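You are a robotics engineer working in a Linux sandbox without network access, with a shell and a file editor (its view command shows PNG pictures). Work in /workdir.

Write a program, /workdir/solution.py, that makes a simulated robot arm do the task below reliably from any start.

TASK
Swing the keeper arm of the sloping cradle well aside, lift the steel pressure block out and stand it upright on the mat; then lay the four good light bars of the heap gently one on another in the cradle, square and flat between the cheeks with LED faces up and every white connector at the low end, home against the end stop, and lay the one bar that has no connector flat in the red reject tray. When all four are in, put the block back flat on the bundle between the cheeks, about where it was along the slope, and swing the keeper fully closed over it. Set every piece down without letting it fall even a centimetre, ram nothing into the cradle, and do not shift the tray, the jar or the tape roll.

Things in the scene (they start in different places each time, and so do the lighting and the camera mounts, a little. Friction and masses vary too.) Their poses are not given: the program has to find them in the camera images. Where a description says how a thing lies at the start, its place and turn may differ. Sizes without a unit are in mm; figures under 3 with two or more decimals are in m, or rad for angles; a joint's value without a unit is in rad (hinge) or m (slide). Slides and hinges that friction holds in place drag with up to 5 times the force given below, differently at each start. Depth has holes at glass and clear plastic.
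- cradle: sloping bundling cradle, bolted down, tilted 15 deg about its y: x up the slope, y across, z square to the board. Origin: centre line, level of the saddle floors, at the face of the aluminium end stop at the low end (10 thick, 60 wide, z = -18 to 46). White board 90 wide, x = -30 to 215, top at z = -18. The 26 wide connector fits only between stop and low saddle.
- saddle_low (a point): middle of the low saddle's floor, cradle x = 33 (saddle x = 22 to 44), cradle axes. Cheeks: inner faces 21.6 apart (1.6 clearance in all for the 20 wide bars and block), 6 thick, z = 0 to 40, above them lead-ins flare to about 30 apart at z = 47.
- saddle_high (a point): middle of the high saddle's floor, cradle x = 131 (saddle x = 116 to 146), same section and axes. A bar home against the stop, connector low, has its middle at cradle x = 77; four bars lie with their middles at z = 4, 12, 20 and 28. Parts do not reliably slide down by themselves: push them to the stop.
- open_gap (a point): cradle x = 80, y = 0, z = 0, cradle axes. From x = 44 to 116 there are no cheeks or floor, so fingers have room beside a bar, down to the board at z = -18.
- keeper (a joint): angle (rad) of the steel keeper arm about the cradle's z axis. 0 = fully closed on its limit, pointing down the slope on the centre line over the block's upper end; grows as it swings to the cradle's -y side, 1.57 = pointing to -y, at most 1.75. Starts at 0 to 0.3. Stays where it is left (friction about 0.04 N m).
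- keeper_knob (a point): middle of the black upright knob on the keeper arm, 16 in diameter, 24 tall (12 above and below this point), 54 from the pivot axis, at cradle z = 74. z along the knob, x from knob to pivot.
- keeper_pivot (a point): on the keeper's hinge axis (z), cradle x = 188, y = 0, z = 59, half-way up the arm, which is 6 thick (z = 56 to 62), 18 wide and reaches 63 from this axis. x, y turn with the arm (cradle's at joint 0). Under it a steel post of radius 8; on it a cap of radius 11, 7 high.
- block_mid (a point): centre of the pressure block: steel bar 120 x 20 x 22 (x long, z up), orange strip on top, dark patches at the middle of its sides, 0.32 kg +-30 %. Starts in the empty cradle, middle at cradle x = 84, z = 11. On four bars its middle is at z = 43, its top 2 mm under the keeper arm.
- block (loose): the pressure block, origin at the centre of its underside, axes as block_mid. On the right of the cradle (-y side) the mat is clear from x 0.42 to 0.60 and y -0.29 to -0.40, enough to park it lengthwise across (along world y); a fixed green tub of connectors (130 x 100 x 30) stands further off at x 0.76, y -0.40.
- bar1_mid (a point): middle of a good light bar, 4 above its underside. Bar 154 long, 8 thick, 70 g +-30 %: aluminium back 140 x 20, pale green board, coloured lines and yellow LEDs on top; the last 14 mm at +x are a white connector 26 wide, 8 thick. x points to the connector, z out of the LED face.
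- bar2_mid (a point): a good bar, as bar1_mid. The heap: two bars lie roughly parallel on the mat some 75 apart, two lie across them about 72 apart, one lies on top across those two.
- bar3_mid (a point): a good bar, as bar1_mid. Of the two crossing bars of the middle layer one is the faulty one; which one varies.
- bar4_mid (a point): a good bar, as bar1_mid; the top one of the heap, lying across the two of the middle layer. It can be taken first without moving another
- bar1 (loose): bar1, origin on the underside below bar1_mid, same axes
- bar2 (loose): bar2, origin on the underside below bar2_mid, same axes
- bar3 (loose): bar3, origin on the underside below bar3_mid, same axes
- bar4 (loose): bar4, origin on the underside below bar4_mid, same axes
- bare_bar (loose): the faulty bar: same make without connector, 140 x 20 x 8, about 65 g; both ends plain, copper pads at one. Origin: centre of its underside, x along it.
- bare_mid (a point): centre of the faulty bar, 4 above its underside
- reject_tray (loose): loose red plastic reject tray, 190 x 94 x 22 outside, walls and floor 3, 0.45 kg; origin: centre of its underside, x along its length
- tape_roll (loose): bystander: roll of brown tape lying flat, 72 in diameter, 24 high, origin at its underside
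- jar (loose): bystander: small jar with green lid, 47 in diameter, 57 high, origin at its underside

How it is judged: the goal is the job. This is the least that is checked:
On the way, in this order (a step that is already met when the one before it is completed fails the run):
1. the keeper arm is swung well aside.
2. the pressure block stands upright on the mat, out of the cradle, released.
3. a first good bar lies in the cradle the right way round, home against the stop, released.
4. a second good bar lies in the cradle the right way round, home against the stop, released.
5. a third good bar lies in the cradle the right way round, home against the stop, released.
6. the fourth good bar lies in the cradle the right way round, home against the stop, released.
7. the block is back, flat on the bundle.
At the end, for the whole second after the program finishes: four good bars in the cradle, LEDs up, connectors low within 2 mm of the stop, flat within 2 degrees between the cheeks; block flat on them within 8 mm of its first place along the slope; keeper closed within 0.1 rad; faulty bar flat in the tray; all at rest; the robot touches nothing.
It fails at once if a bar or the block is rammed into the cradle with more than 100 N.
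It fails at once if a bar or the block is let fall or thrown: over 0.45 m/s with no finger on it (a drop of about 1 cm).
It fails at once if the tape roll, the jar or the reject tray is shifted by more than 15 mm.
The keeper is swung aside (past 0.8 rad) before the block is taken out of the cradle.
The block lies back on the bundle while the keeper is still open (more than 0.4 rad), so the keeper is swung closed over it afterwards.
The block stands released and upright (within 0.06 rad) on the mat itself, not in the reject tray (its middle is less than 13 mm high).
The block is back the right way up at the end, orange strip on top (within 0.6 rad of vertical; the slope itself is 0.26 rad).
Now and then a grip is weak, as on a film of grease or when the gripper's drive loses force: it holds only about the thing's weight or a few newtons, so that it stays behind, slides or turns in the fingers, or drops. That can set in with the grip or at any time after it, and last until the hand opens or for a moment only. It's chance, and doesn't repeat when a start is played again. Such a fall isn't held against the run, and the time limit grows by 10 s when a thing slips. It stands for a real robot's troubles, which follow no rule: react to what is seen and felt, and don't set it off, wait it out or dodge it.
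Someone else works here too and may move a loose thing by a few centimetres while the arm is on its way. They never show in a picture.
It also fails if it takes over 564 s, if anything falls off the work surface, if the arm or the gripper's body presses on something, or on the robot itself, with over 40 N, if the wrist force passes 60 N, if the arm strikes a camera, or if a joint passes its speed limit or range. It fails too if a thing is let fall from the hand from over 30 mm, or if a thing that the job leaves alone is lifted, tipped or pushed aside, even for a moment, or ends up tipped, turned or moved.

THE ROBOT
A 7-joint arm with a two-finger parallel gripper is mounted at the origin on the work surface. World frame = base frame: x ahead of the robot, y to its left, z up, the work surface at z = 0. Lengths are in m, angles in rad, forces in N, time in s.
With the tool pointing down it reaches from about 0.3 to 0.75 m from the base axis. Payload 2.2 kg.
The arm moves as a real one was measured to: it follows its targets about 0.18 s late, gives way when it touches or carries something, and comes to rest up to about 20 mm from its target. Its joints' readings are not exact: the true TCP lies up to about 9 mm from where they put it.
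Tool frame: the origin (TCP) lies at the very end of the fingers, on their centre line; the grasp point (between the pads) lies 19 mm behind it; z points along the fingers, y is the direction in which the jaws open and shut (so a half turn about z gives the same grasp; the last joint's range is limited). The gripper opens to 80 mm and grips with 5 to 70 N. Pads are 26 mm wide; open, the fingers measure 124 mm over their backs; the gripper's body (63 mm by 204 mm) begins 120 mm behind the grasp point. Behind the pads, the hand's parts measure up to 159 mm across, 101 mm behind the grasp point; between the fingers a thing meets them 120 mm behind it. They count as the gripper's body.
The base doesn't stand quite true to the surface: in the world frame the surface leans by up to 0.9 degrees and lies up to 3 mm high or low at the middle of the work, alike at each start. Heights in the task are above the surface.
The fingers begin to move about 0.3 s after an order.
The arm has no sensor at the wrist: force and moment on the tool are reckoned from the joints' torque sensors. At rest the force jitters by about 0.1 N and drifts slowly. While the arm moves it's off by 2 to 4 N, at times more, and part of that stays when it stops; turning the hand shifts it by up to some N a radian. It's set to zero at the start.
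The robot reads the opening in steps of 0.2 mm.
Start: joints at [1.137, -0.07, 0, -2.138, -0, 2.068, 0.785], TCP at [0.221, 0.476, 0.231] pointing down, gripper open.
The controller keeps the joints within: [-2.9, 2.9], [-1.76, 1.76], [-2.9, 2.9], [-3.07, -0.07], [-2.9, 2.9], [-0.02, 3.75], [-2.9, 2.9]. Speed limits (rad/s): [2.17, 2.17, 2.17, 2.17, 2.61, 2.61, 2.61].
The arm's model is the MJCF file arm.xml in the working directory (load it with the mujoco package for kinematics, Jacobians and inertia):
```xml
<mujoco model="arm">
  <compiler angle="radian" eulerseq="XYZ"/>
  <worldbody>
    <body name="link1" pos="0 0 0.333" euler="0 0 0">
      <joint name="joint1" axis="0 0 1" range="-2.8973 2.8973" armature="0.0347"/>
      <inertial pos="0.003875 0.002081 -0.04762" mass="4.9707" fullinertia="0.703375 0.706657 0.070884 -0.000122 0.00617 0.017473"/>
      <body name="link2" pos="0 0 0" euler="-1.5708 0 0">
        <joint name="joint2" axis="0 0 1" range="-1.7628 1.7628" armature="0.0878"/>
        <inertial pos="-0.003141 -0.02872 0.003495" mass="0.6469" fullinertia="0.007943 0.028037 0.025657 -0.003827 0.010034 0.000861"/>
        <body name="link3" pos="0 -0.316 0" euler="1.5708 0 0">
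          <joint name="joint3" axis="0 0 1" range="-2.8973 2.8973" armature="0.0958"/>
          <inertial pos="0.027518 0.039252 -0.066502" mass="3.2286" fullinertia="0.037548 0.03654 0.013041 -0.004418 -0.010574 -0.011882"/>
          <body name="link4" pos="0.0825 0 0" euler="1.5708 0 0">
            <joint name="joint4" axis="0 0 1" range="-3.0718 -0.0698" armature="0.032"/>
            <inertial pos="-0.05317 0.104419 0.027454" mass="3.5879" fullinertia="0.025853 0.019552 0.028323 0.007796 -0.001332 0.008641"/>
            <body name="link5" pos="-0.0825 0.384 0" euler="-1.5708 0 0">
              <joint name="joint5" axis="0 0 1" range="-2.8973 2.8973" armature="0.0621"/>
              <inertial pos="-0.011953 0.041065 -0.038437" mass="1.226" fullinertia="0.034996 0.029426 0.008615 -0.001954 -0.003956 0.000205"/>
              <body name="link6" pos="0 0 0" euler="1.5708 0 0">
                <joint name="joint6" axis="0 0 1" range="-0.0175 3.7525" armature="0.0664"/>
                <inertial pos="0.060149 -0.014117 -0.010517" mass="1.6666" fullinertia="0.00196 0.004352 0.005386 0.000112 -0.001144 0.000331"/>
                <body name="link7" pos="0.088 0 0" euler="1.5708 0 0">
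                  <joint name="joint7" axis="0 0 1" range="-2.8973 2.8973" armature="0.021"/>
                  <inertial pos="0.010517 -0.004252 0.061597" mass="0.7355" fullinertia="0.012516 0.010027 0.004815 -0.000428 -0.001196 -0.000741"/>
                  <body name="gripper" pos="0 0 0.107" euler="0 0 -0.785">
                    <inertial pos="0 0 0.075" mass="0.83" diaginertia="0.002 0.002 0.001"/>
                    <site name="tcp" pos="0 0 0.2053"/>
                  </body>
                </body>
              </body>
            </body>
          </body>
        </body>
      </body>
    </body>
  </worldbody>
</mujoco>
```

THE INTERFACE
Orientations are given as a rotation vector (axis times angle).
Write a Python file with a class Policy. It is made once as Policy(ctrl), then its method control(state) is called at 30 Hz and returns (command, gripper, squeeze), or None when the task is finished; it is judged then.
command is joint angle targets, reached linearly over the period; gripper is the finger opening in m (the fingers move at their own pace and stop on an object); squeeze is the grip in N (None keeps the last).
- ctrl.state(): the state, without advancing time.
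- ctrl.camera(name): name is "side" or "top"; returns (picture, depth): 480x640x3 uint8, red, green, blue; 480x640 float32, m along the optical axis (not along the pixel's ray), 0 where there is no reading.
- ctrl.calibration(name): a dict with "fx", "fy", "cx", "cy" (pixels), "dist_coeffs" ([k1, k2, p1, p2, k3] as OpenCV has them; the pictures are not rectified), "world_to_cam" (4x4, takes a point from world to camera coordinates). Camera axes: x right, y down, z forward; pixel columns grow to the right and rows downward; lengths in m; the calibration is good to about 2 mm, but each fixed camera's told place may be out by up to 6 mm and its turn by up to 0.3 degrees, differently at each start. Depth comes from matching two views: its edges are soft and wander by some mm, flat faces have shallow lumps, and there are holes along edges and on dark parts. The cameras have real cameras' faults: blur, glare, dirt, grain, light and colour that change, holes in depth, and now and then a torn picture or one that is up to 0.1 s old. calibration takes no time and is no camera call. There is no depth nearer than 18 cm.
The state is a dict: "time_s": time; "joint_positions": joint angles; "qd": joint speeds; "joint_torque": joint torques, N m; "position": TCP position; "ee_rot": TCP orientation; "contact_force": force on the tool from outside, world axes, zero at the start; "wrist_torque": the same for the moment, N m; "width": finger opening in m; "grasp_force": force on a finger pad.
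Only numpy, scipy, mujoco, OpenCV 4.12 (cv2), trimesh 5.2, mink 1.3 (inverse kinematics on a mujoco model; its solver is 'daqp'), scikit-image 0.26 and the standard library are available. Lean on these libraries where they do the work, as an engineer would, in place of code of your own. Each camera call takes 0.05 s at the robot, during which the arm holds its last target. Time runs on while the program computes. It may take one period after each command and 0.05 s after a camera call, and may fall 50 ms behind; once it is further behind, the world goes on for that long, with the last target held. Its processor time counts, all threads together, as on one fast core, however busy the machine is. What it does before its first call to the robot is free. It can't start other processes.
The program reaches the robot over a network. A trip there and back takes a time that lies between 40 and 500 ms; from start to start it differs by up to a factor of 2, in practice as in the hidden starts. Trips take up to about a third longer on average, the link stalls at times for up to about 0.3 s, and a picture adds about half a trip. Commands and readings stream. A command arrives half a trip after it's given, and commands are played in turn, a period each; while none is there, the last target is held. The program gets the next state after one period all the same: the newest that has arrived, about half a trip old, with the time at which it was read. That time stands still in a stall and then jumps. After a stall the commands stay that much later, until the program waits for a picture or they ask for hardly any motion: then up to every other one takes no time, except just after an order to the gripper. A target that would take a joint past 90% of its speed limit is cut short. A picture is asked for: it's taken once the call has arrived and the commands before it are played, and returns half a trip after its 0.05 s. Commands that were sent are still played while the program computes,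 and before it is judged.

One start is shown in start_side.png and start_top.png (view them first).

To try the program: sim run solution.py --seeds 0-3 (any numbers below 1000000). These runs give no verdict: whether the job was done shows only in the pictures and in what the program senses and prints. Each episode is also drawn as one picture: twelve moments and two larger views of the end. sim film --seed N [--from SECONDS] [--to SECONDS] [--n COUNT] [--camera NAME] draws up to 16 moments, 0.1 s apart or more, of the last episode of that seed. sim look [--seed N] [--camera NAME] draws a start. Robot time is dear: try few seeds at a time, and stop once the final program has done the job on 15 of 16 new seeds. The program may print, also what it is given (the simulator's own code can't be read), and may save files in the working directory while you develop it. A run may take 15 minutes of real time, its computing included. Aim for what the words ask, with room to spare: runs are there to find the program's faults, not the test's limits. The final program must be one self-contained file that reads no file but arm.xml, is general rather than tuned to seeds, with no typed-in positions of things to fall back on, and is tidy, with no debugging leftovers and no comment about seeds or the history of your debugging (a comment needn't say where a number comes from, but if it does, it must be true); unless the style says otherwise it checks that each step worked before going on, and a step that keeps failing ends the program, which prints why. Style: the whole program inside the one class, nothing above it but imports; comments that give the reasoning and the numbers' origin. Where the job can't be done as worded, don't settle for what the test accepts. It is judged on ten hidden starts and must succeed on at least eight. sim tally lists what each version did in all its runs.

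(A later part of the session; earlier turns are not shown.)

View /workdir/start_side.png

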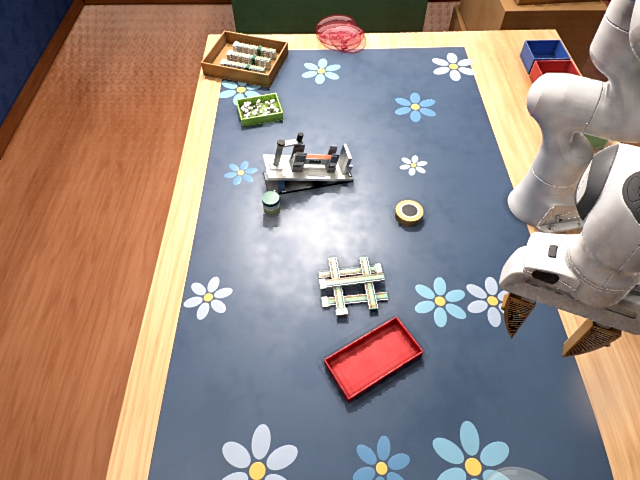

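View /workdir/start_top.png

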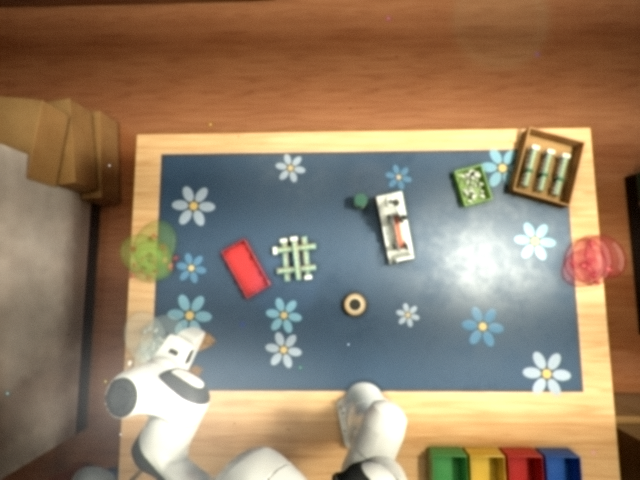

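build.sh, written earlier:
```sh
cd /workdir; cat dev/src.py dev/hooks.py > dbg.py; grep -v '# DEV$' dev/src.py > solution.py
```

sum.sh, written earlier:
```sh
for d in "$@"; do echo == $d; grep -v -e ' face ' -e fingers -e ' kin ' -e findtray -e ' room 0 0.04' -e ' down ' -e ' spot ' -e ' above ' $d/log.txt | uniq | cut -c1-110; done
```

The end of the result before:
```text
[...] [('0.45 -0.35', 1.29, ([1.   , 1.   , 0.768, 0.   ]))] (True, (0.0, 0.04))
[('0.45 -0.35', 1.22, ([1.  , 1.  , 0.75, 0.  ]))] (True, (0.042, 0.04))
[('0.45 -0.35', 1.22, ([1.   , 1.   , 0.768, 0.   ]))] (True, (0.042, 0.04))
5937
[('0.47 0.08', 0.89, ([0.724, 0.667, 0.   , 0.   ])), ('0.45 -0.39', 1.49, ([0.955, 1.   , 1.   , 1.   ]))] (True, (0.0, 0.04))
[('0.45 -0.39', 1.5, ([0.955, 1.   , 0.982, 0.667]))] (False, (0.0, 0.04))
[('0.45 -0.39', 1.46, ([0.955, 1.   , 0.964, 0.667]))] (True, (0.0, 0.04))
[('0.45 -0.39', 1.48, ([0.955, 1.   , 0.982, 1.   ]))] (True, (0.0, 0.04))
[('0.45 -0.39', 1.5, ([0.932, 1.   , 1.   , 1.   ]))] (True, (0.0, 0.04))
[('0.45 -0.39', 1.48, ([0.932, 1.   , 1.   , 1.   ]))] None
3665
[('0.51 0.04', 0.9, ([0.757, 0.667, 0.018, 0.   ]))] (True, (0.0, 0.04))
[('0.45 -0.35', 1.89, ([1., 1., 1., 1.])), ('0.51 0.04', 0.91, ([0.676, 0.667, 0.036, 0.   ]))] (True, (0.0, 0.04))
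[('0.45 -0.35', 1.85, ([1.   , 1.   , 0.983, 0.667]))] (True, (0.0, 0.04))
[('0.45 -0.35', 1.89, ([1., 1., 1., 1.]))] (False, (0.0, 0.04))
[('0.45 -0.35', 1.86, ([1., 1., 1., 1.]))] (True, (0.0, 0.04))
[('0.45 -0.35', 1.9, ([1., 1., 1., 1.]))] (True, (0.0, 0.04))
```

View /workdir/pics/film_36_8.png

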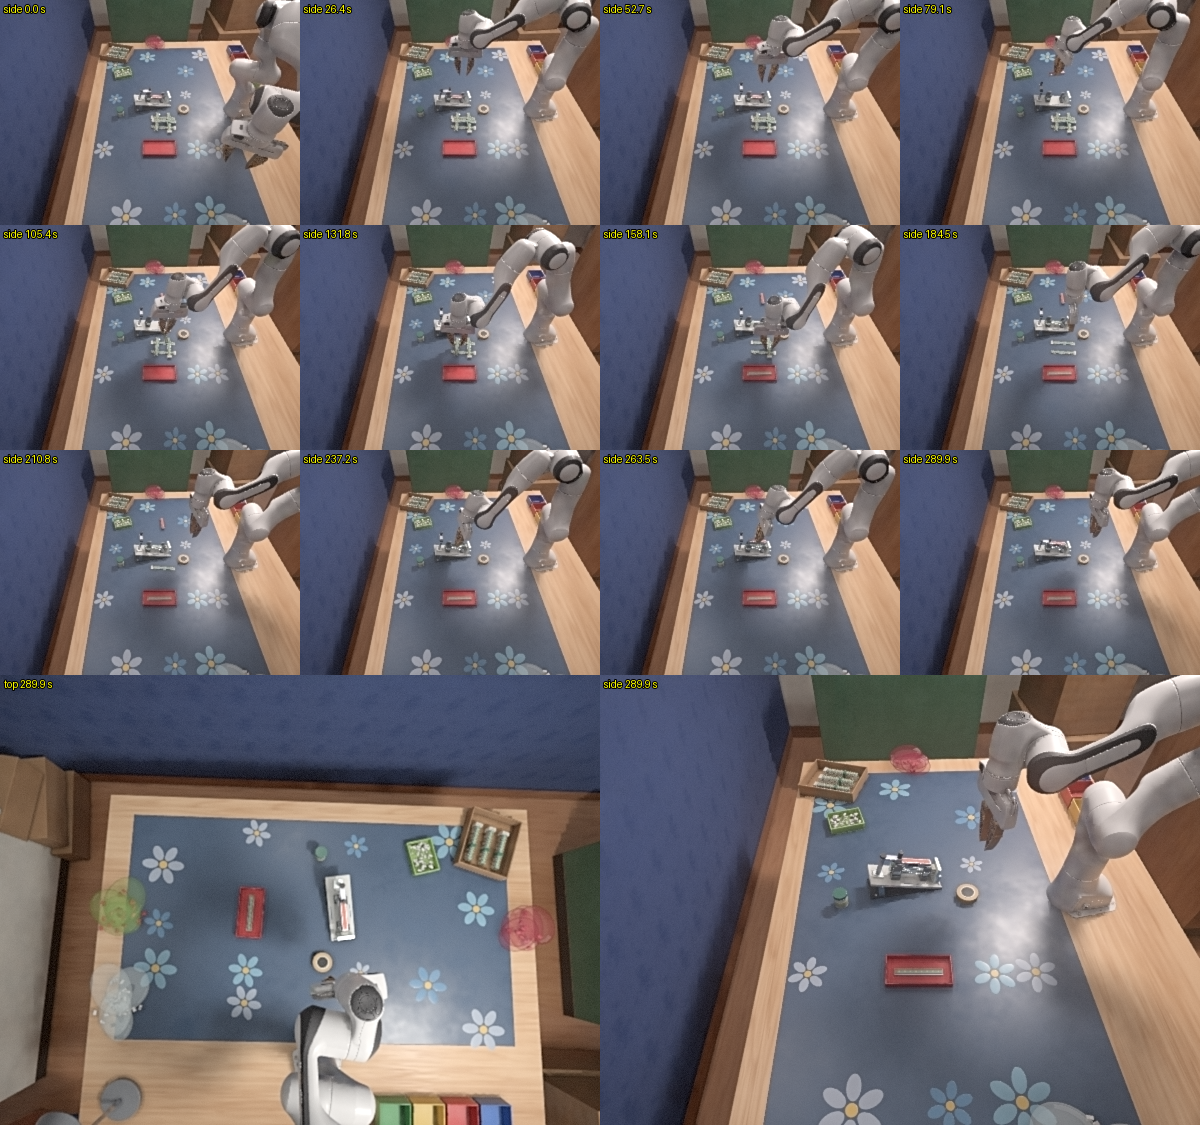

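```bash
cd /workdir && cat > /tmp/e.py <<'E'
from dev.ed import *
F='dev/src.py'
between(F,"    def find_block(self):","    def slot_top",'''    def is_block(self, face, colour):
        """A level face 22 mm high is the block's if it is orange or, as glare can bleach that, near where it was put."""
        near = self.parked is not None and np.linalg.norm(face[:2, 3] - self.parked[:2]) < 0.07
        return (near or colour[0] > 1.12 * colour[1]) and 0.016 < face[2, 3] < 0.027 and abs(face[2, 0]) < 0.06

    def find_block(self):
        """The block, if it stands upright on the mat."""
        for face, colour in self.faces():
            if self.is_block(face, colour):
                block = self.block(self.frame((*face[:2, 3], 0), self.heading(face)))
                fits = self.locate(block)
                self.note("block", block.pose[:3, 3], face[:3, 3], np.array([(f.support, f.end_support) for f in fits]).ravel(), fit=fits[0])  # DEV
                if max(fit.support for fit in fits) > 0.5:
                    self.parked = block.pose[:3, 3]
                    return block
        return None

''')
sub(F,("""        block = self.find_block()
        for face, (red, green, blue) in self.faces():
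            if block and np.linalg.norm(face[:2, 3] - block.pose[:2, 3]) < 0.025:
                continue
            if red < 1.15 * green and (green > 1.02 * blue or blue > 220) and not self.lies_in_tray(face):
""","""        for face, colour in self.faces():
            red, green, blue = colour
            if (red < 1.12 * green and (green > 1.02 * blue or blue > 220)
                    and not self.is_block(face, colour) and not self.lies_in_tray(face)):
"""),
("""        self.depth_error = 0.0""","""        self.parked = None  # its last known place on the mat
        self.depth_error = 0.0"""),
("""        T = self.either_way(T)
        yield from self.carry(self.carrying(T, (0, 0, clearance)))""","""        T = self.either_way(T)
        if self.held.height == self.BLOCK:
            self.parked = T[:3, 3]
        yield from self.carry(self.carrying(T, (0, 0, clearance)))"""),
("""        return any(self.lies_in_tray(face) for face, (red, green, _) in self.faces() if red < 1.15 * green)""",
"""        # The tray's floor is more than 1.5 times as red as green; some of that is blurred into the bar's colour.
        return any(self.lies_in_tray(face) for face, (red, green, _) in self.faces() if red < 1.25 * green)"""))
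E
python - < /tmp/e.py; sh dev/build.sh; grep -h -A30 -E ' bar True .* 0\.   \]' data/run_{5937,7716}/log.txt | grep face | awk '$0~/0\.01[01]\]/' | head -8
sim run dbg.py --seeds 11,12,16,19 2>&1 | tail -60; sh dev/sum.sh data/run_{3917,7716,4524,4384} | grep -v -e align -e '^ \[' -e rough -e show
```

```text
seed 11: ran (317.15 s, 8.66 s of it while the program computed)
  peaks (forces smoothed over 0.04 s; joint_speed as a share of its limit): {'wrist_N': 10.72, 'joint_speed': 0.69}
  printed:
    ID 3917
    Done.
    fr [0.817 0.994 0.635 0.851 0.838 0.617 0.419] bias [-0.408 -0.073 -0.22   0.176 -0.08  -0.059  0.033]
seed 12: ran (320.47 s, 9.48 s of it while the program computed)
  peaks (forces smoothed over 0.04 s; joint_speed as a share of its limit): {'wrist_N': 11.43, 'joint_speed': 0.69}
  printed:
    ID 7716
    At 230 s: the piece is held too far from its middle, and must be taken afresh.
    Done.
    fr [0.793 1.087 0.673 0.865 0.803 0.585 0.472] bias [-0.309 -0.164 -0.175  0.179 -0.009 -0.056  0.087]
seed 16: ran (308.72 s, 9.85 s of it while the program computed)
  peaks (forces smoothed over 0.04 s; joint_speed as a share of its limit): {'wrist_N': 11.51, 'joint_speed': 0.66}
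  printed:
    ID 4524
    At 131 s: the piece is not where it was seen.
    Done.
    fr [0.782 0.94  0.659 0.904 0.864 0.577 0.448] bias [-0.349 -0.016 -0.186  0.129 -0.09  -0.032  0.069]
seed 19: ran (351.57 s, 8.2 s of it while the program computed)
  peaks (forces smoothed over 0.04 s; joint_speed as a share of its limit): {'wrist_N': 10.78, 'joint_speed': 0.57}
  printed:
    ID 4384
    At 67 s: the piece slipped out of the fingers.
    At 83 s: the grip feels weak; gripping again.
    Done.
    fr [0.768 1.162 0.541 0.852 0.871 0.579 0.444] bias [-0.358 -0.131 -0.109  0.081 -0.08  -0.058  0.083]
seed 11 drawn, picture: /workdir/pics/film_40_11.png
seed 12 drawn, picture: /workdir/pics/film_40_12.png
seed 16 drawn, picture: /workdir/pics/film_40_16.png
seed 19 drawn, picture: /workdir/pics/film_40_19.png
4 run
== data/run_3917
4.5 board 0.9927 1 [-1.023  2.388 38.956]
4.5 board 0.9608 1 [-0.806 -0.478  2.817]
4.5 slot_top 0.08 22.38
4.5 cradle [ 0.478 -0.235  0.038] -0.2267 0.5201 0.0003844
4.5 bar True [0.537 0.047 0.016] -0.2538 0.02151 [4.796 3.481 2.554] [0.784 0.833 0.756 1.   ]
40.9 keeper -0.002819 0.01291 0.8333
52.0 keeper hand [181.791 -52.685  66.706] [-3.88   1.156 -0.631]
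59.6 keeper 1.382 1.408 1
68.1 closed [-0.085  1.161  2.702] 0.01775 49.98
73.0 slot -0.8297 1.29
76.7 slot -26.19 21.13
82.0 grip [-0.921  2.043 -8.394] 0.9773 1 -0.3
90.0 lowered [0.47  0.357 0.366] [-0.441  0.397  1.312]
98.5 block [ 0.401 -0.357  0.   ] [ 0.402 -0.364  0.02 ] [0.886 1.    0.672 0.   ]
98.5 bar True [0.537 0.048 0.016] -0.254 0.02102 [4.513 2.244 0.611] [0.739 0.833 0.817 1.   ]
103.4 hover [-0.618 -0.578  7.366] 0.7723 0.8333
107.3 closed [-0.409  0.523  0.855] 0.01739 30
114.2 grip [-1.756 -1.487  1.884] 0.75 0.6 0.3
123.6 lowered [-3.038  0.048 -0.34 ] [ 2.692 -0.353  2.475]
125.6 pushed 5 [ 2.035 -0.102 -0.547] [-0.727 -0.499  4.516] 30
126.7 pushed 9 [ 3.35  -0.186 -0.663] [-5.452  0.494  6.878] 30
127.7 pushed 13 [ 3.66  -0.224 -0.796] [-8.855  0.438  7.328] 30
135.5 slot_top 0.08 6.659
135.5 bar True [0.504 0.057 0.008] 1.24 0.01631 [3.106 5.113 2.537] [0.903 1.    0.912 1.   ]
140.6 hover [-0.831 -0.033  0.252] 0.8684 0.8889
144.8 closed [0.202 0.218 0.98 ] 0.01739 30
151.7 grip [  3.485   1.847 -13.563] 0.7564 0.6 0.25383353
159.8 lowered [-2.987  0.065 -0.346] [-0.835 -1.103  3.218]
161.6 pushed 5 [ 0.636  0.376 -0.511] [-3.954  0.071  3.164] 30
162.7 pushed 9 [ 3.597  0.166 -0.651] [-6.937 -1.28   5.01 ] 30
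163.7 pushed 13 [ 3.844  0.126 -0.761] [-9.715 -1.391  5.814] 30
171.3 slot_top 0.08 14.4
171.3 bar True [ 0.332 -0.005  0.01 ] 1.052 0.02253 [0.545 1.276 0.95 ] [0.103 0.    0.146 0.833]
171.3 bar False [0.573 0.029 0.008] -1.919 0.01588 [1.066 0.948 3.383] [0.88  1.    0.847 0.75 ]
177.4 hover [ 1.445 -0.051  1.576] 0.8548 1
181.4 closed [-0.616 -0.283  0.945] 0.01739 30
187.8 tray [-2.199 -0.313 -1.753] 0.9023 0.8372
191.9 lowered [-0.567  1.119  0.154] [ 1.603 -0.553  5.243]
200.4 bar True [0.552 0.078 0.   ] -0.3468 0.007999 [5.743 4.061] [0.973 1.    0.924 1.   ]
206.1 hover [-0.298 -0.027  0.119] 0.9706 1
210.0 closed [0.219 0.031 1.042] 0.01519 30
217.1 grip [-1.758 -0.69  -2.474] 0.6026 0.2 0.3
217.1 grip2 [-1.809  0.773 -0.969] 0.6026 0.2 0.3
218.0 grip [-1.67  -0.624 -1.916] 0.641 0.4 0.3
226.6 lowered [-3.198 -0.096 -1.129] [1.106 0.591 2.434]
228.7 pushed 5 [ 3.913 -0.401 -2.358] [-1.456 -0.655  4.358] 30.57
229.7 pushed 9 [ 4.259 -0.44  -2.453] [-3.751 -0.352  3.522] 30.56
237.6 slot_top 0.08 23.19
237.6 bar True [0.525 0.01  0.   ] 2.855 0.007895 [3.191 5.287] [0.877 0.8   0.912 1.   ]
242.1 hover [ 0.502  0.551 -1.786] 0.86 0.8
246.1 closed [0.299 0.072 0.699] 0.01537 30
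251.4 grip [-2.054 -1.198  4.432] 0.8333 0.6 0.2103225
256.2 lowered [-2.989 -0.077 -0.492] [ 2.193 -0.328  5.113]
258.3 pushed 5 [ 2.43   0.079 -0.733] [-1.374 -0.466  5.951] 30.01
259.3 pushed 9 [ 3.803 -0.064 -0.868] [-4.159 -0.243  7.167] 30.01
260.4 pushed 13 [ 4.227 -0.1   -0.999] [-8.097 -0.68   7.315] 30.01
268.3 slot_top 0.08 31.62
268.3 block [ 0.401 -0.357  0.   ] [ 0.4   -0.364  0.021] [0.955 1.    0.534 0.   ]
274.2 hover [-0.966 -0.371 -0.475] 1 1
278.3 closed [-0.722 -0.049  2.853] 0.01665 50
285.5 grip [-1.632  2.913 -1.899] 1 1 -0.061630964
290.1 lowered [-0.581 -0.134  0.247] [ 4.077 -1.109  0.692]
297.8 slot_top 0.08 53.32
297.8 onbundle 0.08209 0.08306 0.9706
297.8 keeper 1.379 1.407 1
308.0 keeper hand [136.076   2.595  65.778] [-4.27  -5.795  1.296]
315.3 keeper -0.0769 -0.02737 0.8333
315.3 slot_top 0.08 52.99
== data/run_7716
3.8 board 1 1 [  0.937   0.749 -11.287]
3.8 board 0.7117 0 [ 2.608 -4.384  3.193]
3.8 slot_top 0.08 22.73
3.8 cradle [ 0.43  -0.033  0.037] -0.155 0.4375 0.0007343
3.8 bar True [0.631 0.087 0.016] -0.2878 0.02213 [4.326 2.448 1.832] [0.757 0.667 0.85  1.   ]
39.3 keeper 0.01487 -0.004885 0.3889
49.2 keeper hand [186.036 -52.016  66.912] [-2.905  1.116 -0.508]
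55.4 keeper 1.51 1.481 0.9444
62.7 closed [-0.272  1.762  3.149] 0.01775 49.99
67.6 slot 0.3306 2.298
71.3 slot -23.19 24.43
75.0 grip [-2.738 -0.138 -0.801] 1 1 0.3
83.9 lowered [ 0.479  0.671 -0.721] [ 1.076  3.773 -0.793]
91.6 block [ 0.448 -0.348  0.   ] [ 0.45  -0.35   0.021] [1.   1.   0.75 0.  ]
91.6 bar True [0.631 0.087 0.016] -0.2877 0.02171 [3.714 2.266 1.604] [0.64  0.143 0.838 1.   ]
96.2 hover [ 0.09   2.047 17.61 ] 0.71 0.1429
100.2 closed [-0.355  0.314  0.84 ] 0.01739 29.97
106.7 grip [ -0.224  -2.519 -18.006] 0.7037 0.8 0.3
114.5 lowered [-3.231 -0.272  0.387] [ 4.421 -2.513  6.425]
116.3 pushed 5 [ 2.122 -0.444  0.328] [-0.684 -2.082  4.793] 29.97
117.4 pushed 9 [ 3.199 -0.326  0.148] [-4.343 -1.156  5.881] 29.97
118.3 pushed 13 [ 3.523 -0.31   0.028] [-7.728 -1.141  7.029] 29.97
125.0 slot_top 0.08 4.553
127.8 slot_top 0.08 5.348
127.8 bar True [0.6   0.097 0.008] 1.123 0.01585 [2.336 3.724 1.21 ] [0.733 1.    0.787 1.   ]
132.4 hover [-1.726  0.34  -8.395] 0.6901 1
136.2 closed [0.434 0.355 0.827] 0.01739 30
143.0 grip [ 2.853  2.772 -1.925] 0.7037 0.4 0.3
150.4 lowered [-2.903  0.285  0.391] [ 3.314 -0.005  6.606]
152.2 pushed 5 [2.133 0.292 0.277] [-2.032  0.383  3.849] 30
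153.2 pushed 9 [4.21  0.573 0.169] [-6.693 -0.182  4.293] 30
154.2 pushed 13 [4.489 0.588 0.062] [-9.35   0.034  4.677] 30
160.8 slot_top 0.08 13.29
160.8 bar False [0.669 0.071 0.008] -1.86 0.01569 [1.712 1.599 3.042] [0.741 0.    0.75  1.   ]
166.5 hover [ 3.746 -0.136  9.438] 0.8167 1
170.2 closed [-0.397 -0.29   1.043] 0.01739 30
175.3 tray [-0.024  0.162 -1.772] 0.989 1
179.3 lowered [-0.122  0.434  0.182] [ 2.752 -1.41   1.494]
187.2 bar True [0.643 0.116 0.   ] -0.373 0.007459 [5.418 2.983] [0.818 1.    0.974 1.   ]
192.7 hover [0.356 0.001 3.337] 0.6082 0.5
196.5 closed [-0.119 -0.199  0.923] 0.01739 30
203.2 grip [ -0.694  -2.113 -12.63 ] 0.6829 0.8 0.10141873
211.4 lowered [-3.273 -0.03   0.335] [ 4.465 -2.056  6.739]
213.2 pushed 5 [2.429 0.001 0.231] [-1.07   0.09   5.022] 30
214.2 pushed 9 [3.534 0.164 0.093] [-4.458 -1.719  6.33 ] 30
215.2 pushed 13 [ 3.822  0.178 -0.02 ] [-6.963 -1.773  7.353] 30
221.8 slot_top 0.08 23.24
221.8 bar True [0.619 0.046 0.   ] 2.759 0.007871 [2.888 3.928] [0.689 0.    0.987 1.   ]
221.8 room 0.042 0.04
226.4 hover [-0.741 -0.203 11.761] 0.6804 0.1667
230.2 closed [42.558 -0.051  0.671] 0.01739 29.99
239.0 lowered [0.054 0.307 0.107] [ 2.599 -1.637  2.432]
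245.9 slot_top 0.08 23.64
245.9 slot_top 0.064 25.42
245.9 slot_top 0.08 23.64
245.9 slot_top 0.096 22.66
245.9 bar True [0.488 0.127 0.   ] 2.979 0.007402 [2.956 4.562] [0.717 0.667 0.976 1.   ]
250.5 hover [-0.167  0.808 16.658] 0.7404 0.6667
254.1 closed [ 0.253 -0.017  1.072] 0.01739 29.99
258.8 grip [-2.761 -2.36  -6.889] 0.6463 0.2 0.124662995
258.8 grip2 [ 0.414  2.6   -6.156] 0.6829 0.6 0.08605778
264.5 lowered [-3.034  0.245  2.932] [ 3.797 -0.932  5.936]
267.6 flattened [-3.146  0.237  2.746]
269.4 pushed 5 [2.196 0.316 2.672] [-2.287 -0.802  2.906] 30
270.3 pushed 9 [2.521 0.344 2.545] [-5.931 -0.428  3.572] 30
276.8 slot_top 0.08 30.28
276.8 block [ 0.448 -0.347  0.   ] [ 0.448 -0.35   0.021] [1.   1.   0.75 0.  ]
282.2 hover [ 0.713  0.103 -3.024] 1 1
286.0 closed [-0.992  0.05   2.789] 0.01775 49.98
291.7 grip [ -5.078   1.666 -17.589] 1 1 -0.3
295.9 lowered [-0.622 -0.294  0.341] [ 3.426 -1.595  2.812]
302.3 slot_top 0.08 53.57
302.3 onbundle 0.08226 0.08126 1
302.3 keeper 1.508 1.481 0.9444
312.2 keeper hand [133.165   3.53   67.089] [-4.276 -6.106 -0.684]
318.7 keeper -0.08748 -0.0188 0.4444
318.7 slot_top 0.08 53.65
== data/run_4524
3.9 board 0.9784 0.25 [  0.446   1.133 -29.784]
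3.9 board 0.7232 0.6 [ 1.361 -3.5   -3.246]
3.9 slot_top 0.08 21.86
3.9 cradle [ 0.46  -0.089  0.038] -0.07615 0.455 -0.0001438
3.9 bar True [0.55  0.057 0.016] -0.1673 0.02219 [3.675 2.182 1.88 ] [0.69  0.    0.805 1.   ]
39.1 keeper 0.1034 0.07519 0.5263
48.5 keeper hand [184.312 -52.191  67.356] [-2.134  0.359  0.799]
55.2 keeper 1.465 1.448 0.6667
62.4 closed [-0.213  0.325  3.048] 0.01775 50
67.3 slot -1.166 0.8661
71.0 slot -22.44 23.75
75.8 grip [-2.768  1.995  4.417] 0.9565 0.6667 -0.29019892
84.7 lowered [ 0.575  0.467 -0.043] [ 0.32  -0.385 -1.307]
92.5 block [ 0.416 -0.379  0.   ] [ 0.416 -0.382  0.02 ] [0.955 0.667 0.    0.   ]
92.5 bar True [0.55  0.057 0.016] -0.1677 0.02148 [3.652 2.13  1.818] [0.673 0.    0.768 1.   ]
97.2 hover [ 2.963  0.706 -4.814] 0.6903 0
101.1 closed [-0.209  0.008  0.882] 0.01739 29.98
107.7 grip [ -0.391  -1.77  -17.441] 0.8193 0.8333 0.016757965
115.7 lowered [-3.269 -0.038  0.534] [4.504 1.063 4.8  ]
117.5 pushed 5 [0.596 0.081 0.365] [0.057 0.816 5.497] 29.98
118.5 pushed 9 [ 3.02  -0.263  0.275] [-5.75  -0.91   4.237] 29.98
119.5 pushed 13 [ 3.32  -0.288  0.156] [-8.753 -1.021  5.558] 29.98
126.5 slot_top 0.08 7.994
126.5 bar True [0.518 0.06  0.008] 1.362 0.01548 [3.308 4.589 1.505] [0.548 1.    0.79  1.   ]
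131.2 hover [  0.039   0.331 -10.035] 0.427 1
138.4 slot_top 0.08 7.857
138.4 slot_top 0.064 8.572
138.4 slot_top 0.08 7.857
138.4 slot_top 0.096 7.534
138.4 bar False [0.592 0.049 0.008] -1.749 0.01591 [1.726 1.765 4.464] [0.779 1.    0.806 1.   ]
143.5 hover [-0.084 -0.098 -2.888] 0.7917 1
147.3 closed [-0.44  -0.26   1.016] 0.01739 30
152.9 tray [ 0.111 -0.035 -0.993] 0.8848 0.9459
157.0 lowered [-0.223  0.18   0.208] [2.501 2.394 1.919]
164.7 bar True [0.518 0.06  0.008] 1.361 0.01524 [3.065 4.571] [0.559 1.    0.778 1.   ]
172.5 closed [-0.129  0.061  0.952] 0.01739 30
178.2 grip [2.411 2.132 7.877] 0.8625 0.7143 0.002294898
187.0 lowered [-2.837  0.022  0.545] [ 1.024 -2.346  1.482]
188.8 pushed 5 [ 1.199 -0.026  0.345] [-4.138 -3.43   4.317] 30
189.8 pushed 9 [ 3.285 -0.345  0.275] [-7.808 -1.284  3.592] 30
190.8 pushed 13 [ 3.608 -0.369  0.144] [-11.013  -1.516   4.571] 30
197.8 slot_top 0.08 15.69
197.8 bar True [0.549 0.02  0.   ] -0.1519 0.007914 [4.082 2.678] [0.636 0.    0.975 1.   ]
202.2 hover [ 0.939 -0.999 -0.693] 0.6364 0
206.0 closed [-0.152 -0.224  1.017] 0.01739 30
212.9 grip [  0.223  -1.616 -19.522] 0.7952 0.5714 0.012409925
219.9 lowered [-3.346  0.049  0.55 ] [ 3.438 -0.884  2.14 ]
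222.0 pushed 5 [ 1.486 -0.003  0.341] [-0.413 -0.929  8.087] 30
223.0 pushed 9 [ 2.3   -0.141  0.218] [-4.342 -0.5    7.95 ] 30
224.0 pushed 13 [ 2.618 -0.174  0.094] [-7.461 -0.421  8.323] 30
230.8 slot_top 0.08 24.97
230.8 bar True [0.363 0.033 0.012] 2.124 0.02121 [-0.733  0.016] [0.096 0.    0.136 0.   ]
230.8 bar True [0.555 0.098 0.   ] 3.088 0.008148 [2.509 4.082] [0.583 0.    0.975 1.   ]
235.5 hover [-1.618  1.284  7.091] 0.6296 0
239.4 closed [-0.026  0.249  0.696] 0.01739 29.99
244.2 grip [-0.905 -1.556 -4.481] 0.8313 0.7143 0.013480067
248.9 lowered [-3.108  0.281  0.468] [ 3.112 -0.153  2.259]
250.8 pushed 5 [0.794 0.112 0.261] [ 0.275 -0.662  5.41 ] 30
251.8 pushed 9 [ 3.325 -0.276  0.199] [-4.171  0.652  3.463] 30
252.9 pushed 13 [ 3.639 -0.303  0.064] [-7.332  1.208  4.752] 30
259.6 slot_top 0.08 31.91
259.6 block [ 0.416 -0.379  0.   ] [ 0.418 -0.38   0.02 ] [0.955 0.667 0.    0.   ]
266.4 hover [-1.358  0.047 -0.865] 0.9737 1
270.3 closed [-0.484 -0.045  2.574] 0.01775 49.97
277.1 grip [-3.82   2.651 -5.168] 0.9091 0.3333 0.3
282.4 lowered [-1.37   0.367  0.246] [ 6.037  0.073 -0.746]
289.1 slot_top 0.08 53.35
289.1 onbundle 0.08162 0.08125 0.9865
289.1 keeper 1.429 1.446 0.7222
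300.2 keeper hand [135.522   2.47   66.323] [-2.789 -5.43   0.561]
306.9 keeper -0.07945 -0.1277 0.4444
306.9 slot_top 0.08 54.7
== data/run_4384
4.9 board 0.9787 0.5714 [1.713 3.522 6.036]
4.9 board 0.5872 0.6 [ 0.478 -2.278 -1.03 ]
4.9 slot_top 0.08 20.77
4.9 cradle [ 0.502 -0.117  0.038] -0.217 0.5707 -0.001232
4.9 bar True [0.578 0.058 0.016] -0.363 0.02186 [4.641 2.696 2.179] [0.791 0.667 0.829 1.   ]
40.8 keeper 0.1819 0.1924 0.7222
50.4 keeper hand [186.641 -54.072  67.31 ] [-0.02   2.593 -1.055]
57.8 keeper 1.497 1.492 0.6667
65.4 closed [-0.261  0.988  2.984] 0.01775 50
75.1 slot_top 0.064 23.09
75.1 slot_top 0.08 23.1
75.1 slot_top 0.096 23.59
75.1 slot_top 0.08 23.1
83.4 closed [-0.215  0.366  2.851] 0.01921 8.805
85.9 closed [-0.215  0.368  2.851] 0.01665 50
91.0 slot -1.133 0.9965
94.7 slot -31.09 32.15
100.3 grip [  1.359   1.443 -11.656] 1 1 -0.157642
100.3 grip2 [  1.227  -1.346 -11.798] 1 1 -0.15828264
108.4 lowered [-0.124  0.872 -1.103] [ 1.942 -1.131 -1.246]
110.8 flattened [-0.022  0.795 -1.709]
119.5 block [ 0.423 -0.364  0.   ] [ 0.424 -0.368  0.021] [0.977 1.    0.911 1.   ]
119.5 bar True [0.578 0.058 0.016] -0.362 0.021 [4.571 2.78  1.868] [0.764 0.667 0.817 1.   ]
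124.3 hover [-0.126  0.042 -2.706] 0.8182 0.5
128.3 closed [-0.735  0.811  0.272] 0.01555 30
135.2 grip [ -0.039  -1.873 -10.689] 0.7125 0.8 -0.02381432
144.9 lowered [-3.109  0.166  0.252] [ 1.076 -2.3    0.997]
146.9 pushed 5 [1.225 0.124 0.192] [-5.052 -1.143  0.603] 30
147.9 pushed 9 [1.66 0.12 0.02] [-8.643 -1.015  1.652] 30
155.8 slot_top 0.08 7.146
155.8 bar True [0.542 0.078 0.008] 1.17 0.01593 [2.35  3.497 1.273] [0.51  0.    0.802 1.   ]
160.6 hover [-4.001  0.246 -8.161] 0.527 1
164.7 closed [0.751 0.516 0.833] 0.01537 30
170.7 grip [-0.08   1.715  1.803] 0.8148 1 -0.07626307
179.0 lowered [-2.898  0.1    0.261] [ 2.088 -1.505  1.579]
180.9 pushed 5 [1.078 0.061 0.186] [-4.417 -2.839  1.343] 30
181.9 pushed 9 [1.516 0.057 0.038] [-8.793 -2.32   1.681] 30
189.7 slot_top 0.08 13.63
189.7 bar False [0.602 0.039 0.008] -2.076 0.01479 [1.358 1.275 4.12 ] [0.851 0.667 0.764 1.   ]
195.7 hover [ 1.416  0.143 -0.049] 0.7302 1
199.7 closed [-0.061 -0.132  0.904] 0.01537 30
205.3 tray [-0.052  0.323 -1.203] 0.9836 0.9697
209.5 lowered [ 0.414 -0.305 -0.091] [-0.793  0.554  0.327]
217.8 bar True [0.556 0.026 0.   ] -0.501 0.007684 [4.86  3.413] [0.673 0.667 1.    1.   ]
223.9 hover [ 1.662 -1.289  0.847] 0.6837 0.6667
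228.1 closed [-0.122 -0.1    0.941] 0.01519 30
234.9 grip [ -1.044  -2.056 -19.239] 0.7722 0.8 -0.032824516
243.8 lowered [-3.538  0.036  0.116] [1.512 0.699 0.544]
246.2 pushed 5 [ 4.426 -0.035 -1.205] [-3.083 -1.916  0.641] 28.07
247.2 pushed 9 [ 7.429 -0.07  -2.182] [-4.178 -0.254  4.948] 32.26
248.3 pushed 13 [ 7.83  -0.074 -2.311] [-8.433  0.799  5.028] 32.26
256.1 slot_top 0.08 24.33
256.1 bar True [0.591 0.095 0.   ] 2.661 0.007729 [2.975 3.743] [0.609 0.    0.974 1.   ]
260.9 hover [-2.973 -0.928  7.606] 0.6702 0.25
265.0 closed [ 0.498 -0.549  0.864] 0.01537 30
270.1 grip [ 0.734 -1.558 -1.171] 0.7342 0.8 -0.12381983
270.1 grip2 [ 0.668  1.561 -3.465] 0.7308 0.6 -0.11394143
270.1 grip2 [  0.488   1.904 -12.896] 0.6835 0.6667 0.10403013
278.6 lowered [-3.766 -0.083 11.855] [ 4.814 -1.96   8.457]
282.4 lowered [-1.327 -0.071 12.048] [ 3.013 -1.187  8.921]
286.6 lowered [-6.776 -0.032  2.077] [ 1.549 -1.288  1.494]
289.0 flattened [-6.858 -0.031  1.973]
291.4 pushed 5 [-5.999 -0.059  1.975] [-6.228 -1.998 -1.71 ] 30
292.4 pushed 9 [-5.541 -0.064  1.841] [-9.893 -2.074 -1.716] 30
300.1 slot_top 0.08 29.95
300.1 block [ 0.423 -0.364  0.   ] [ 0.424 -0.368  0.021] [0.977 1.    0.964 1.   ]
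304.9 hover [0.075 0.044 0.529] 1 1
309.1 closed [-0.939  0.429  2.895] 0.01665 50
316.4 grip [-4.199  1.691 -9.664] 0.9792 0.6667 0.22228122
323.6 lowered [-0.839 -0.276  0.35 ] [-0.215 -1.3   -0.752]
331.2 slot_top 0.08 54.18
331.2 onbundle 0.08567 0.084 0.9865
331.2 keeper 1.503 1.492 0.6667
342.4 keeper hand [135.006   2.253  67.214] [-1.62  -4.718 -1.176]
349.8 keeper -0.04107 0.02014 0.6111
349.8 slot_top 0.08 54.11
```

```bash
cd /workdir && cat > dev/ends.py <<'E'
import sys; sys.path.insert(0,'dev')
from view import *
rows=[]
for i in sys.argv[1:]:
    P=load_policy(i); S=surveys(i); ims=[]
    for g in S[-3],S[-1]:
        for k,sc in (0,4),(2,5):
            n,im=g[k][:2]; c=P.project(P.cams[n],P.apply(P.cradle,[(0.09,0,0.02)]))[0].astype(int)
            ims.append(up(im[c[1]-40:c[1]+35,c[0]-55:c[0]+55,::-1],4) if k==0 else cv2.resize(np.rot90(im[c[1]-40:c[1]+40,c[0]-25:c[0]+25,::-1]),(480,300),interpolation=cv2.INTER_CUBIC))
    r=np.hstack(ims).copy(); cv2.putText(r,i,(3,15),0,.55,(0,255,255),2); rows.append(r)
cv2.imwrite('o.png',np.vstack(rows))
E
python dev/ends.py 3917 7716 4524 4384 5937
```

View /workdir/o.png

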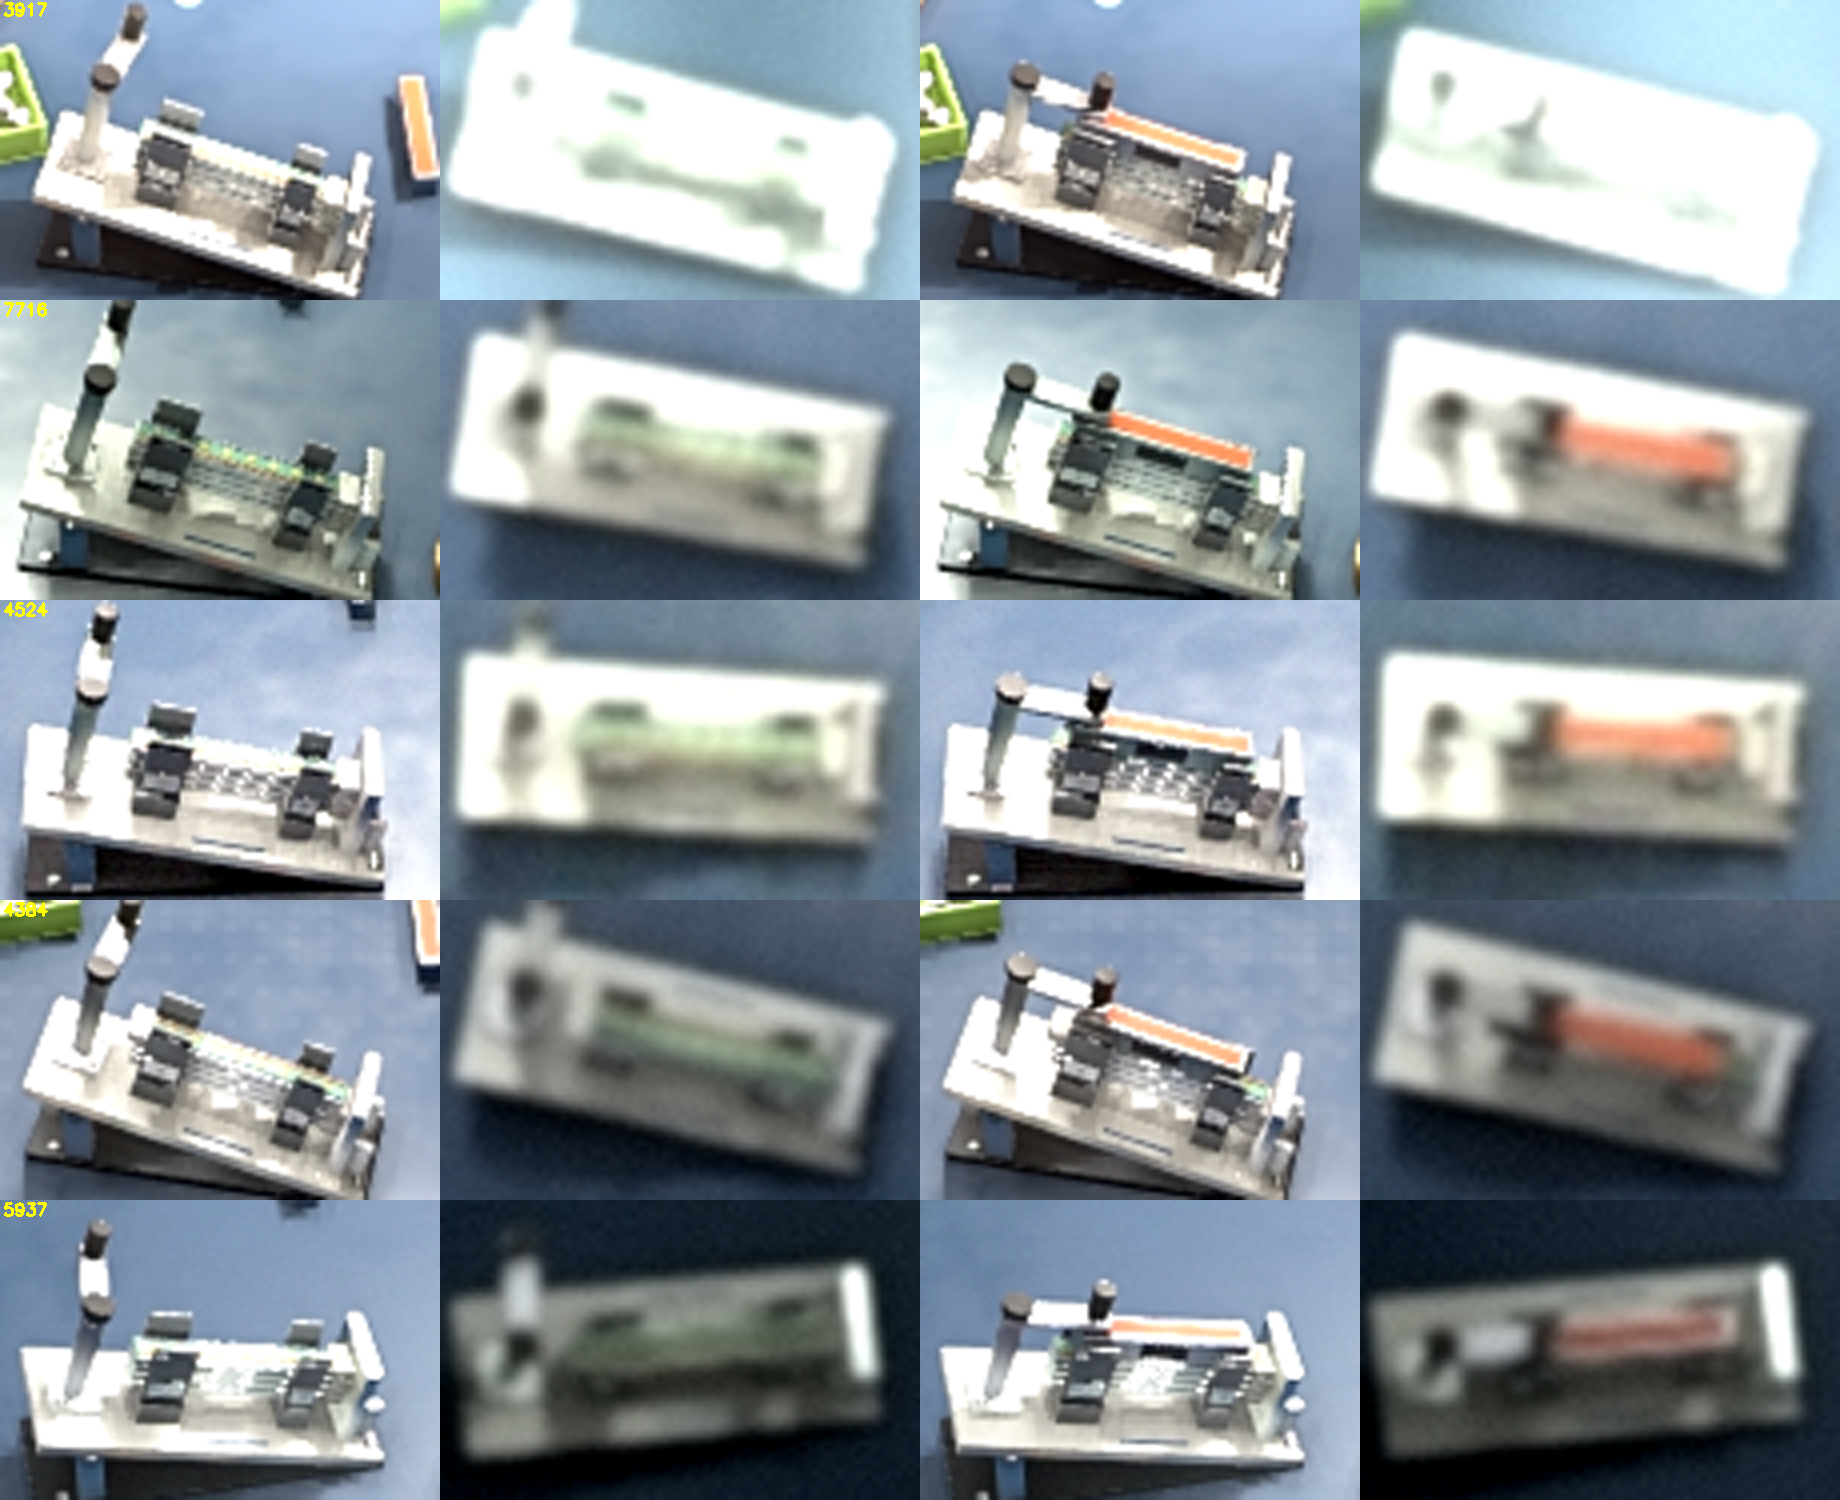

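```bash
cd /workdir && cat > /tmp/e.py <<'E'
from dev.ed import *
F='dev/src.py'
between(F,"    def check_grip(self):","    # ------------------------------------------------------------------ feeling",'''    def check_grip(self):
        """Sees how the piece really sits in the fingers: it may have slid or turned. Says whether it was seen."""
        piece, side = self.held, self.shoot("side")
        hand = self.frame(self.hand_error) @ self.hand()

        def moved(along, across, up, tilt):
            return hand @ self.frame((along, across, up), 0, tilt) @ piece.grip

        def beside_fingers(points):
            return abs(self.apply(piece.grip, points)[:, 0]) > 0.022

        # A small miss up or down the picture is the hand's error across, which feel_slot() allows for in the slot.
        fit = self.fit_outline(side, piece.image, piece.shape, lambda x: moved(x[0], x[1], 0, x[2]),
                               (0.004, 0.002, 0.03), beside_fingers, 2.5)
        self.note("grip", fit.x * 1000, fit.support, fit.end_support, fit=fit)  # DEV
        if fit.support > 0.62 and fit.end_support > 0.3 and abs(fit.x[1]) < 0.0035 and not piece.unsure:
            piece.grip = np.linalg.inv(hand) @ moved(fit.x[0], 0, 0, fit.x[2])
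            self.hand_error += 0.6 * fit.x[1] * hand[:3, 1]
            return True

        def place(x):
            return moved(x[0], 0, x[1], x[2])

        starts = itertools.product(np.arange(-0.033, 0.034, 0.003), np.arange(-0.012, 0.009, 0.004),
                                   np.arange(-0.6, 0.61, 0.05))
        start = self.best_contrast(side, piece.image, piece.shape, place, starts, beside_fingers)
        fit = self.fit_outline(side, piece.image, piece.shape, lambda x: place(start + x), (0.004, 0.003, 0.05),
                               beside_fingers, 2.5)
        self.note("grip2", (start + fit.x) * 1000, fit.support, fit.end_support, fit=fit)  # DEV
        if fit.support < 0.5 or fit.support + fit.end_support < 0.9:
            return False
        piece.grip, piece.unsure = np.linalg.inv(hand) @ fit.pose, True
        return True

''')
between(F,"            else:\n                bar = (bar and self.stray","            worked = yield from self.attempt(step)",'''            elif bar and self.stray(bar, self.LAYER * seated):
                step = self.bar_to_mat(bar)
            elif bar := self.find_bar(seated < 4, not rejected):
                step = self.bar_to_cradle(bar, seated) if bar.good else self.bar_to_tray(bar)
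            else:
                setbacks += 2
                print(f"At {self.state['time_s']:.0f} s: no bar is to be seen lying free with its LEDs up.")
                yield from self.survey()
                continue
''')
sub(F,("""        self.tidy = None ""","""        self.hand_error = np.zeros(3)  # where the side camera sees the hand over the cradle, less where it is read
        self.tidy = None """),
("""                spot = self.free_spot(self.pose, 0.1, [self.backdrop()])
                yield from self.lay_down(self.frame(spot, self.heading(self.cradle)), 0.05)
""","""                yield from self.put_aside()
"""),
("""    def release(self, opening""",'''    def put_aside(self):
        self.load = self.held.weight
        spot = self.free_spot(self.pose, 0.1, [self.backdrop()])
        yield from self.lay_down(self.frame(spot, self.heading(self.cradle)), 0.05)

    def release(self, opening'''),
("""    def bar_to_tray(self, bar):""",'''    def bar_to_mat(self, bar):
        """For a bar that has strayed on the cradle: only on the mat can the cameras tell which way it points."""
        yield from self.grasp(bar)
        yield from self.show_over_cradle(self.either_way(self.home(0)))
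        yield from self.put_aside()

    def bar_to_tray(self, bar):'''),
("""The stop is felt about 1 mm
        # lower than it is seen, so 3 mm short is the middle of that.
        yield from self.put_in_slot(home, -0.003)
        yield from self.push_home(home, 0.003 - self""","""The stop is felt about 2 mm
        # lower than it is seen, so 2 mm short is the middle of that.
        yield from self.put_in_slot(home, -0.002)
        yield from self.push_home(home, 0.004 - self"""),
("""        yield from self.release()
        if not (stalled and -0.008 < now < 0.011):
""","""        if now < -0.003:  # as when the connector is at the high end, against the high saddle
            yield from self.lean(np.zeros(3), 0.4)
            raise self.Setback("the bar sticks short of the stop")
        yield from self.release()
        if not stalled or now > 0.011:
"""),
("""        yield from self.release(0.04)
""","""        short = goal < 0.1 and self.apply(np.linalg.inv(self.cradle), self.hand()[:3, 3])[1] < -0.001
        yield from self.release(0.04)
        if short:
            raise self.Setback("the keeper was not felt to reach its limit")
"""),
("""            yield from self.attempt(self.swing_keeper(self.keeper, goal))
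            self.keeper = self.find_keeper()
            if abs(self.keeper""","""            worked = yield from self.attempt(self.swing_keeper(self.keeper, goal))
            self.keeper = self.find_keeper()
            if worked and abs(self.keeper"""),
)
E
python - < /tmp/e.py; sh dev/build.sh; python dev/dry.py 1 2>&1 | tail -8; sed -n '/def sort_bars/,/def put_block_back/p' dev/src.py; rm -rf data/run_{6069,8401,5168,5864,4700}; df -h . | tail -1
```

```text
At 249 s: the bar was not felt to meet the stop.
SB the bars keep going wrong
SB the bar was not felt to meet the stop
SB the block is not to be seen, or not upright
False None
Done.
fr [0.778 0.745 0.632 0.923 0.812 0.588 0.467] bias [ 0.171 -0.124  0.274  0.512 -0.068  0.112 -0.076]
559.4000000001253 1.5139592864333948
    def sort_bars(self):
        """Always the highest free bar: the good ones into the cradle, the bare one into the tray."""
        seated, rejected, setbacks, bar = 0, False, 0, None
        while seated < 4 or not rejected:
            if setbacks > 8:
                raise self.Setback("the bars keep going wrong")
            # The bar of a step that went wrong may have stayed in the cradle, neatly or askew.
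            if bar and bar.good and self.slot_holds(self.LAYER * (seated + 1)):
                step = self.push_home_again(seated)
            elif bar and self.stray(bar, self.LAYER * seated):
                step = self.bar_to_mat(bar)
            elif bar := self.find_bar(seated < 4, not rejected):
                step = self.bar_to_cradle(bar, seated) if bar.good else self.bar_to_tray(bar)
            else:
                setbacks += 2
                print(f"At {self.state['time_s']:.0f} s: no bar is to be seen lying free with its LEDs up.")
                yield from self.survey()
                continue
            worked = yield from self.attempt(step)
            if bar.good and worked and self.slot_holds(self.LAYER * (seated + 1)):
                seated, bar, self.tidy = seated + 1, None, self.scene.from_above
            elif not bar.good and self.bare_bar_is_rejected():
                rejected, bar = True, None
            else:
                setbacks += 1
                if seated and self.slot_top() < self.LAYER * seated and not self.slot_holds(self.LAYER * seated):
                    seated = max(0, round(self.slot_top() / self.LAYER))  # a seated bar came out with the last one

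    def put_block_back(self):
/dev/vda        252G  3.9G   78G   5% /
```

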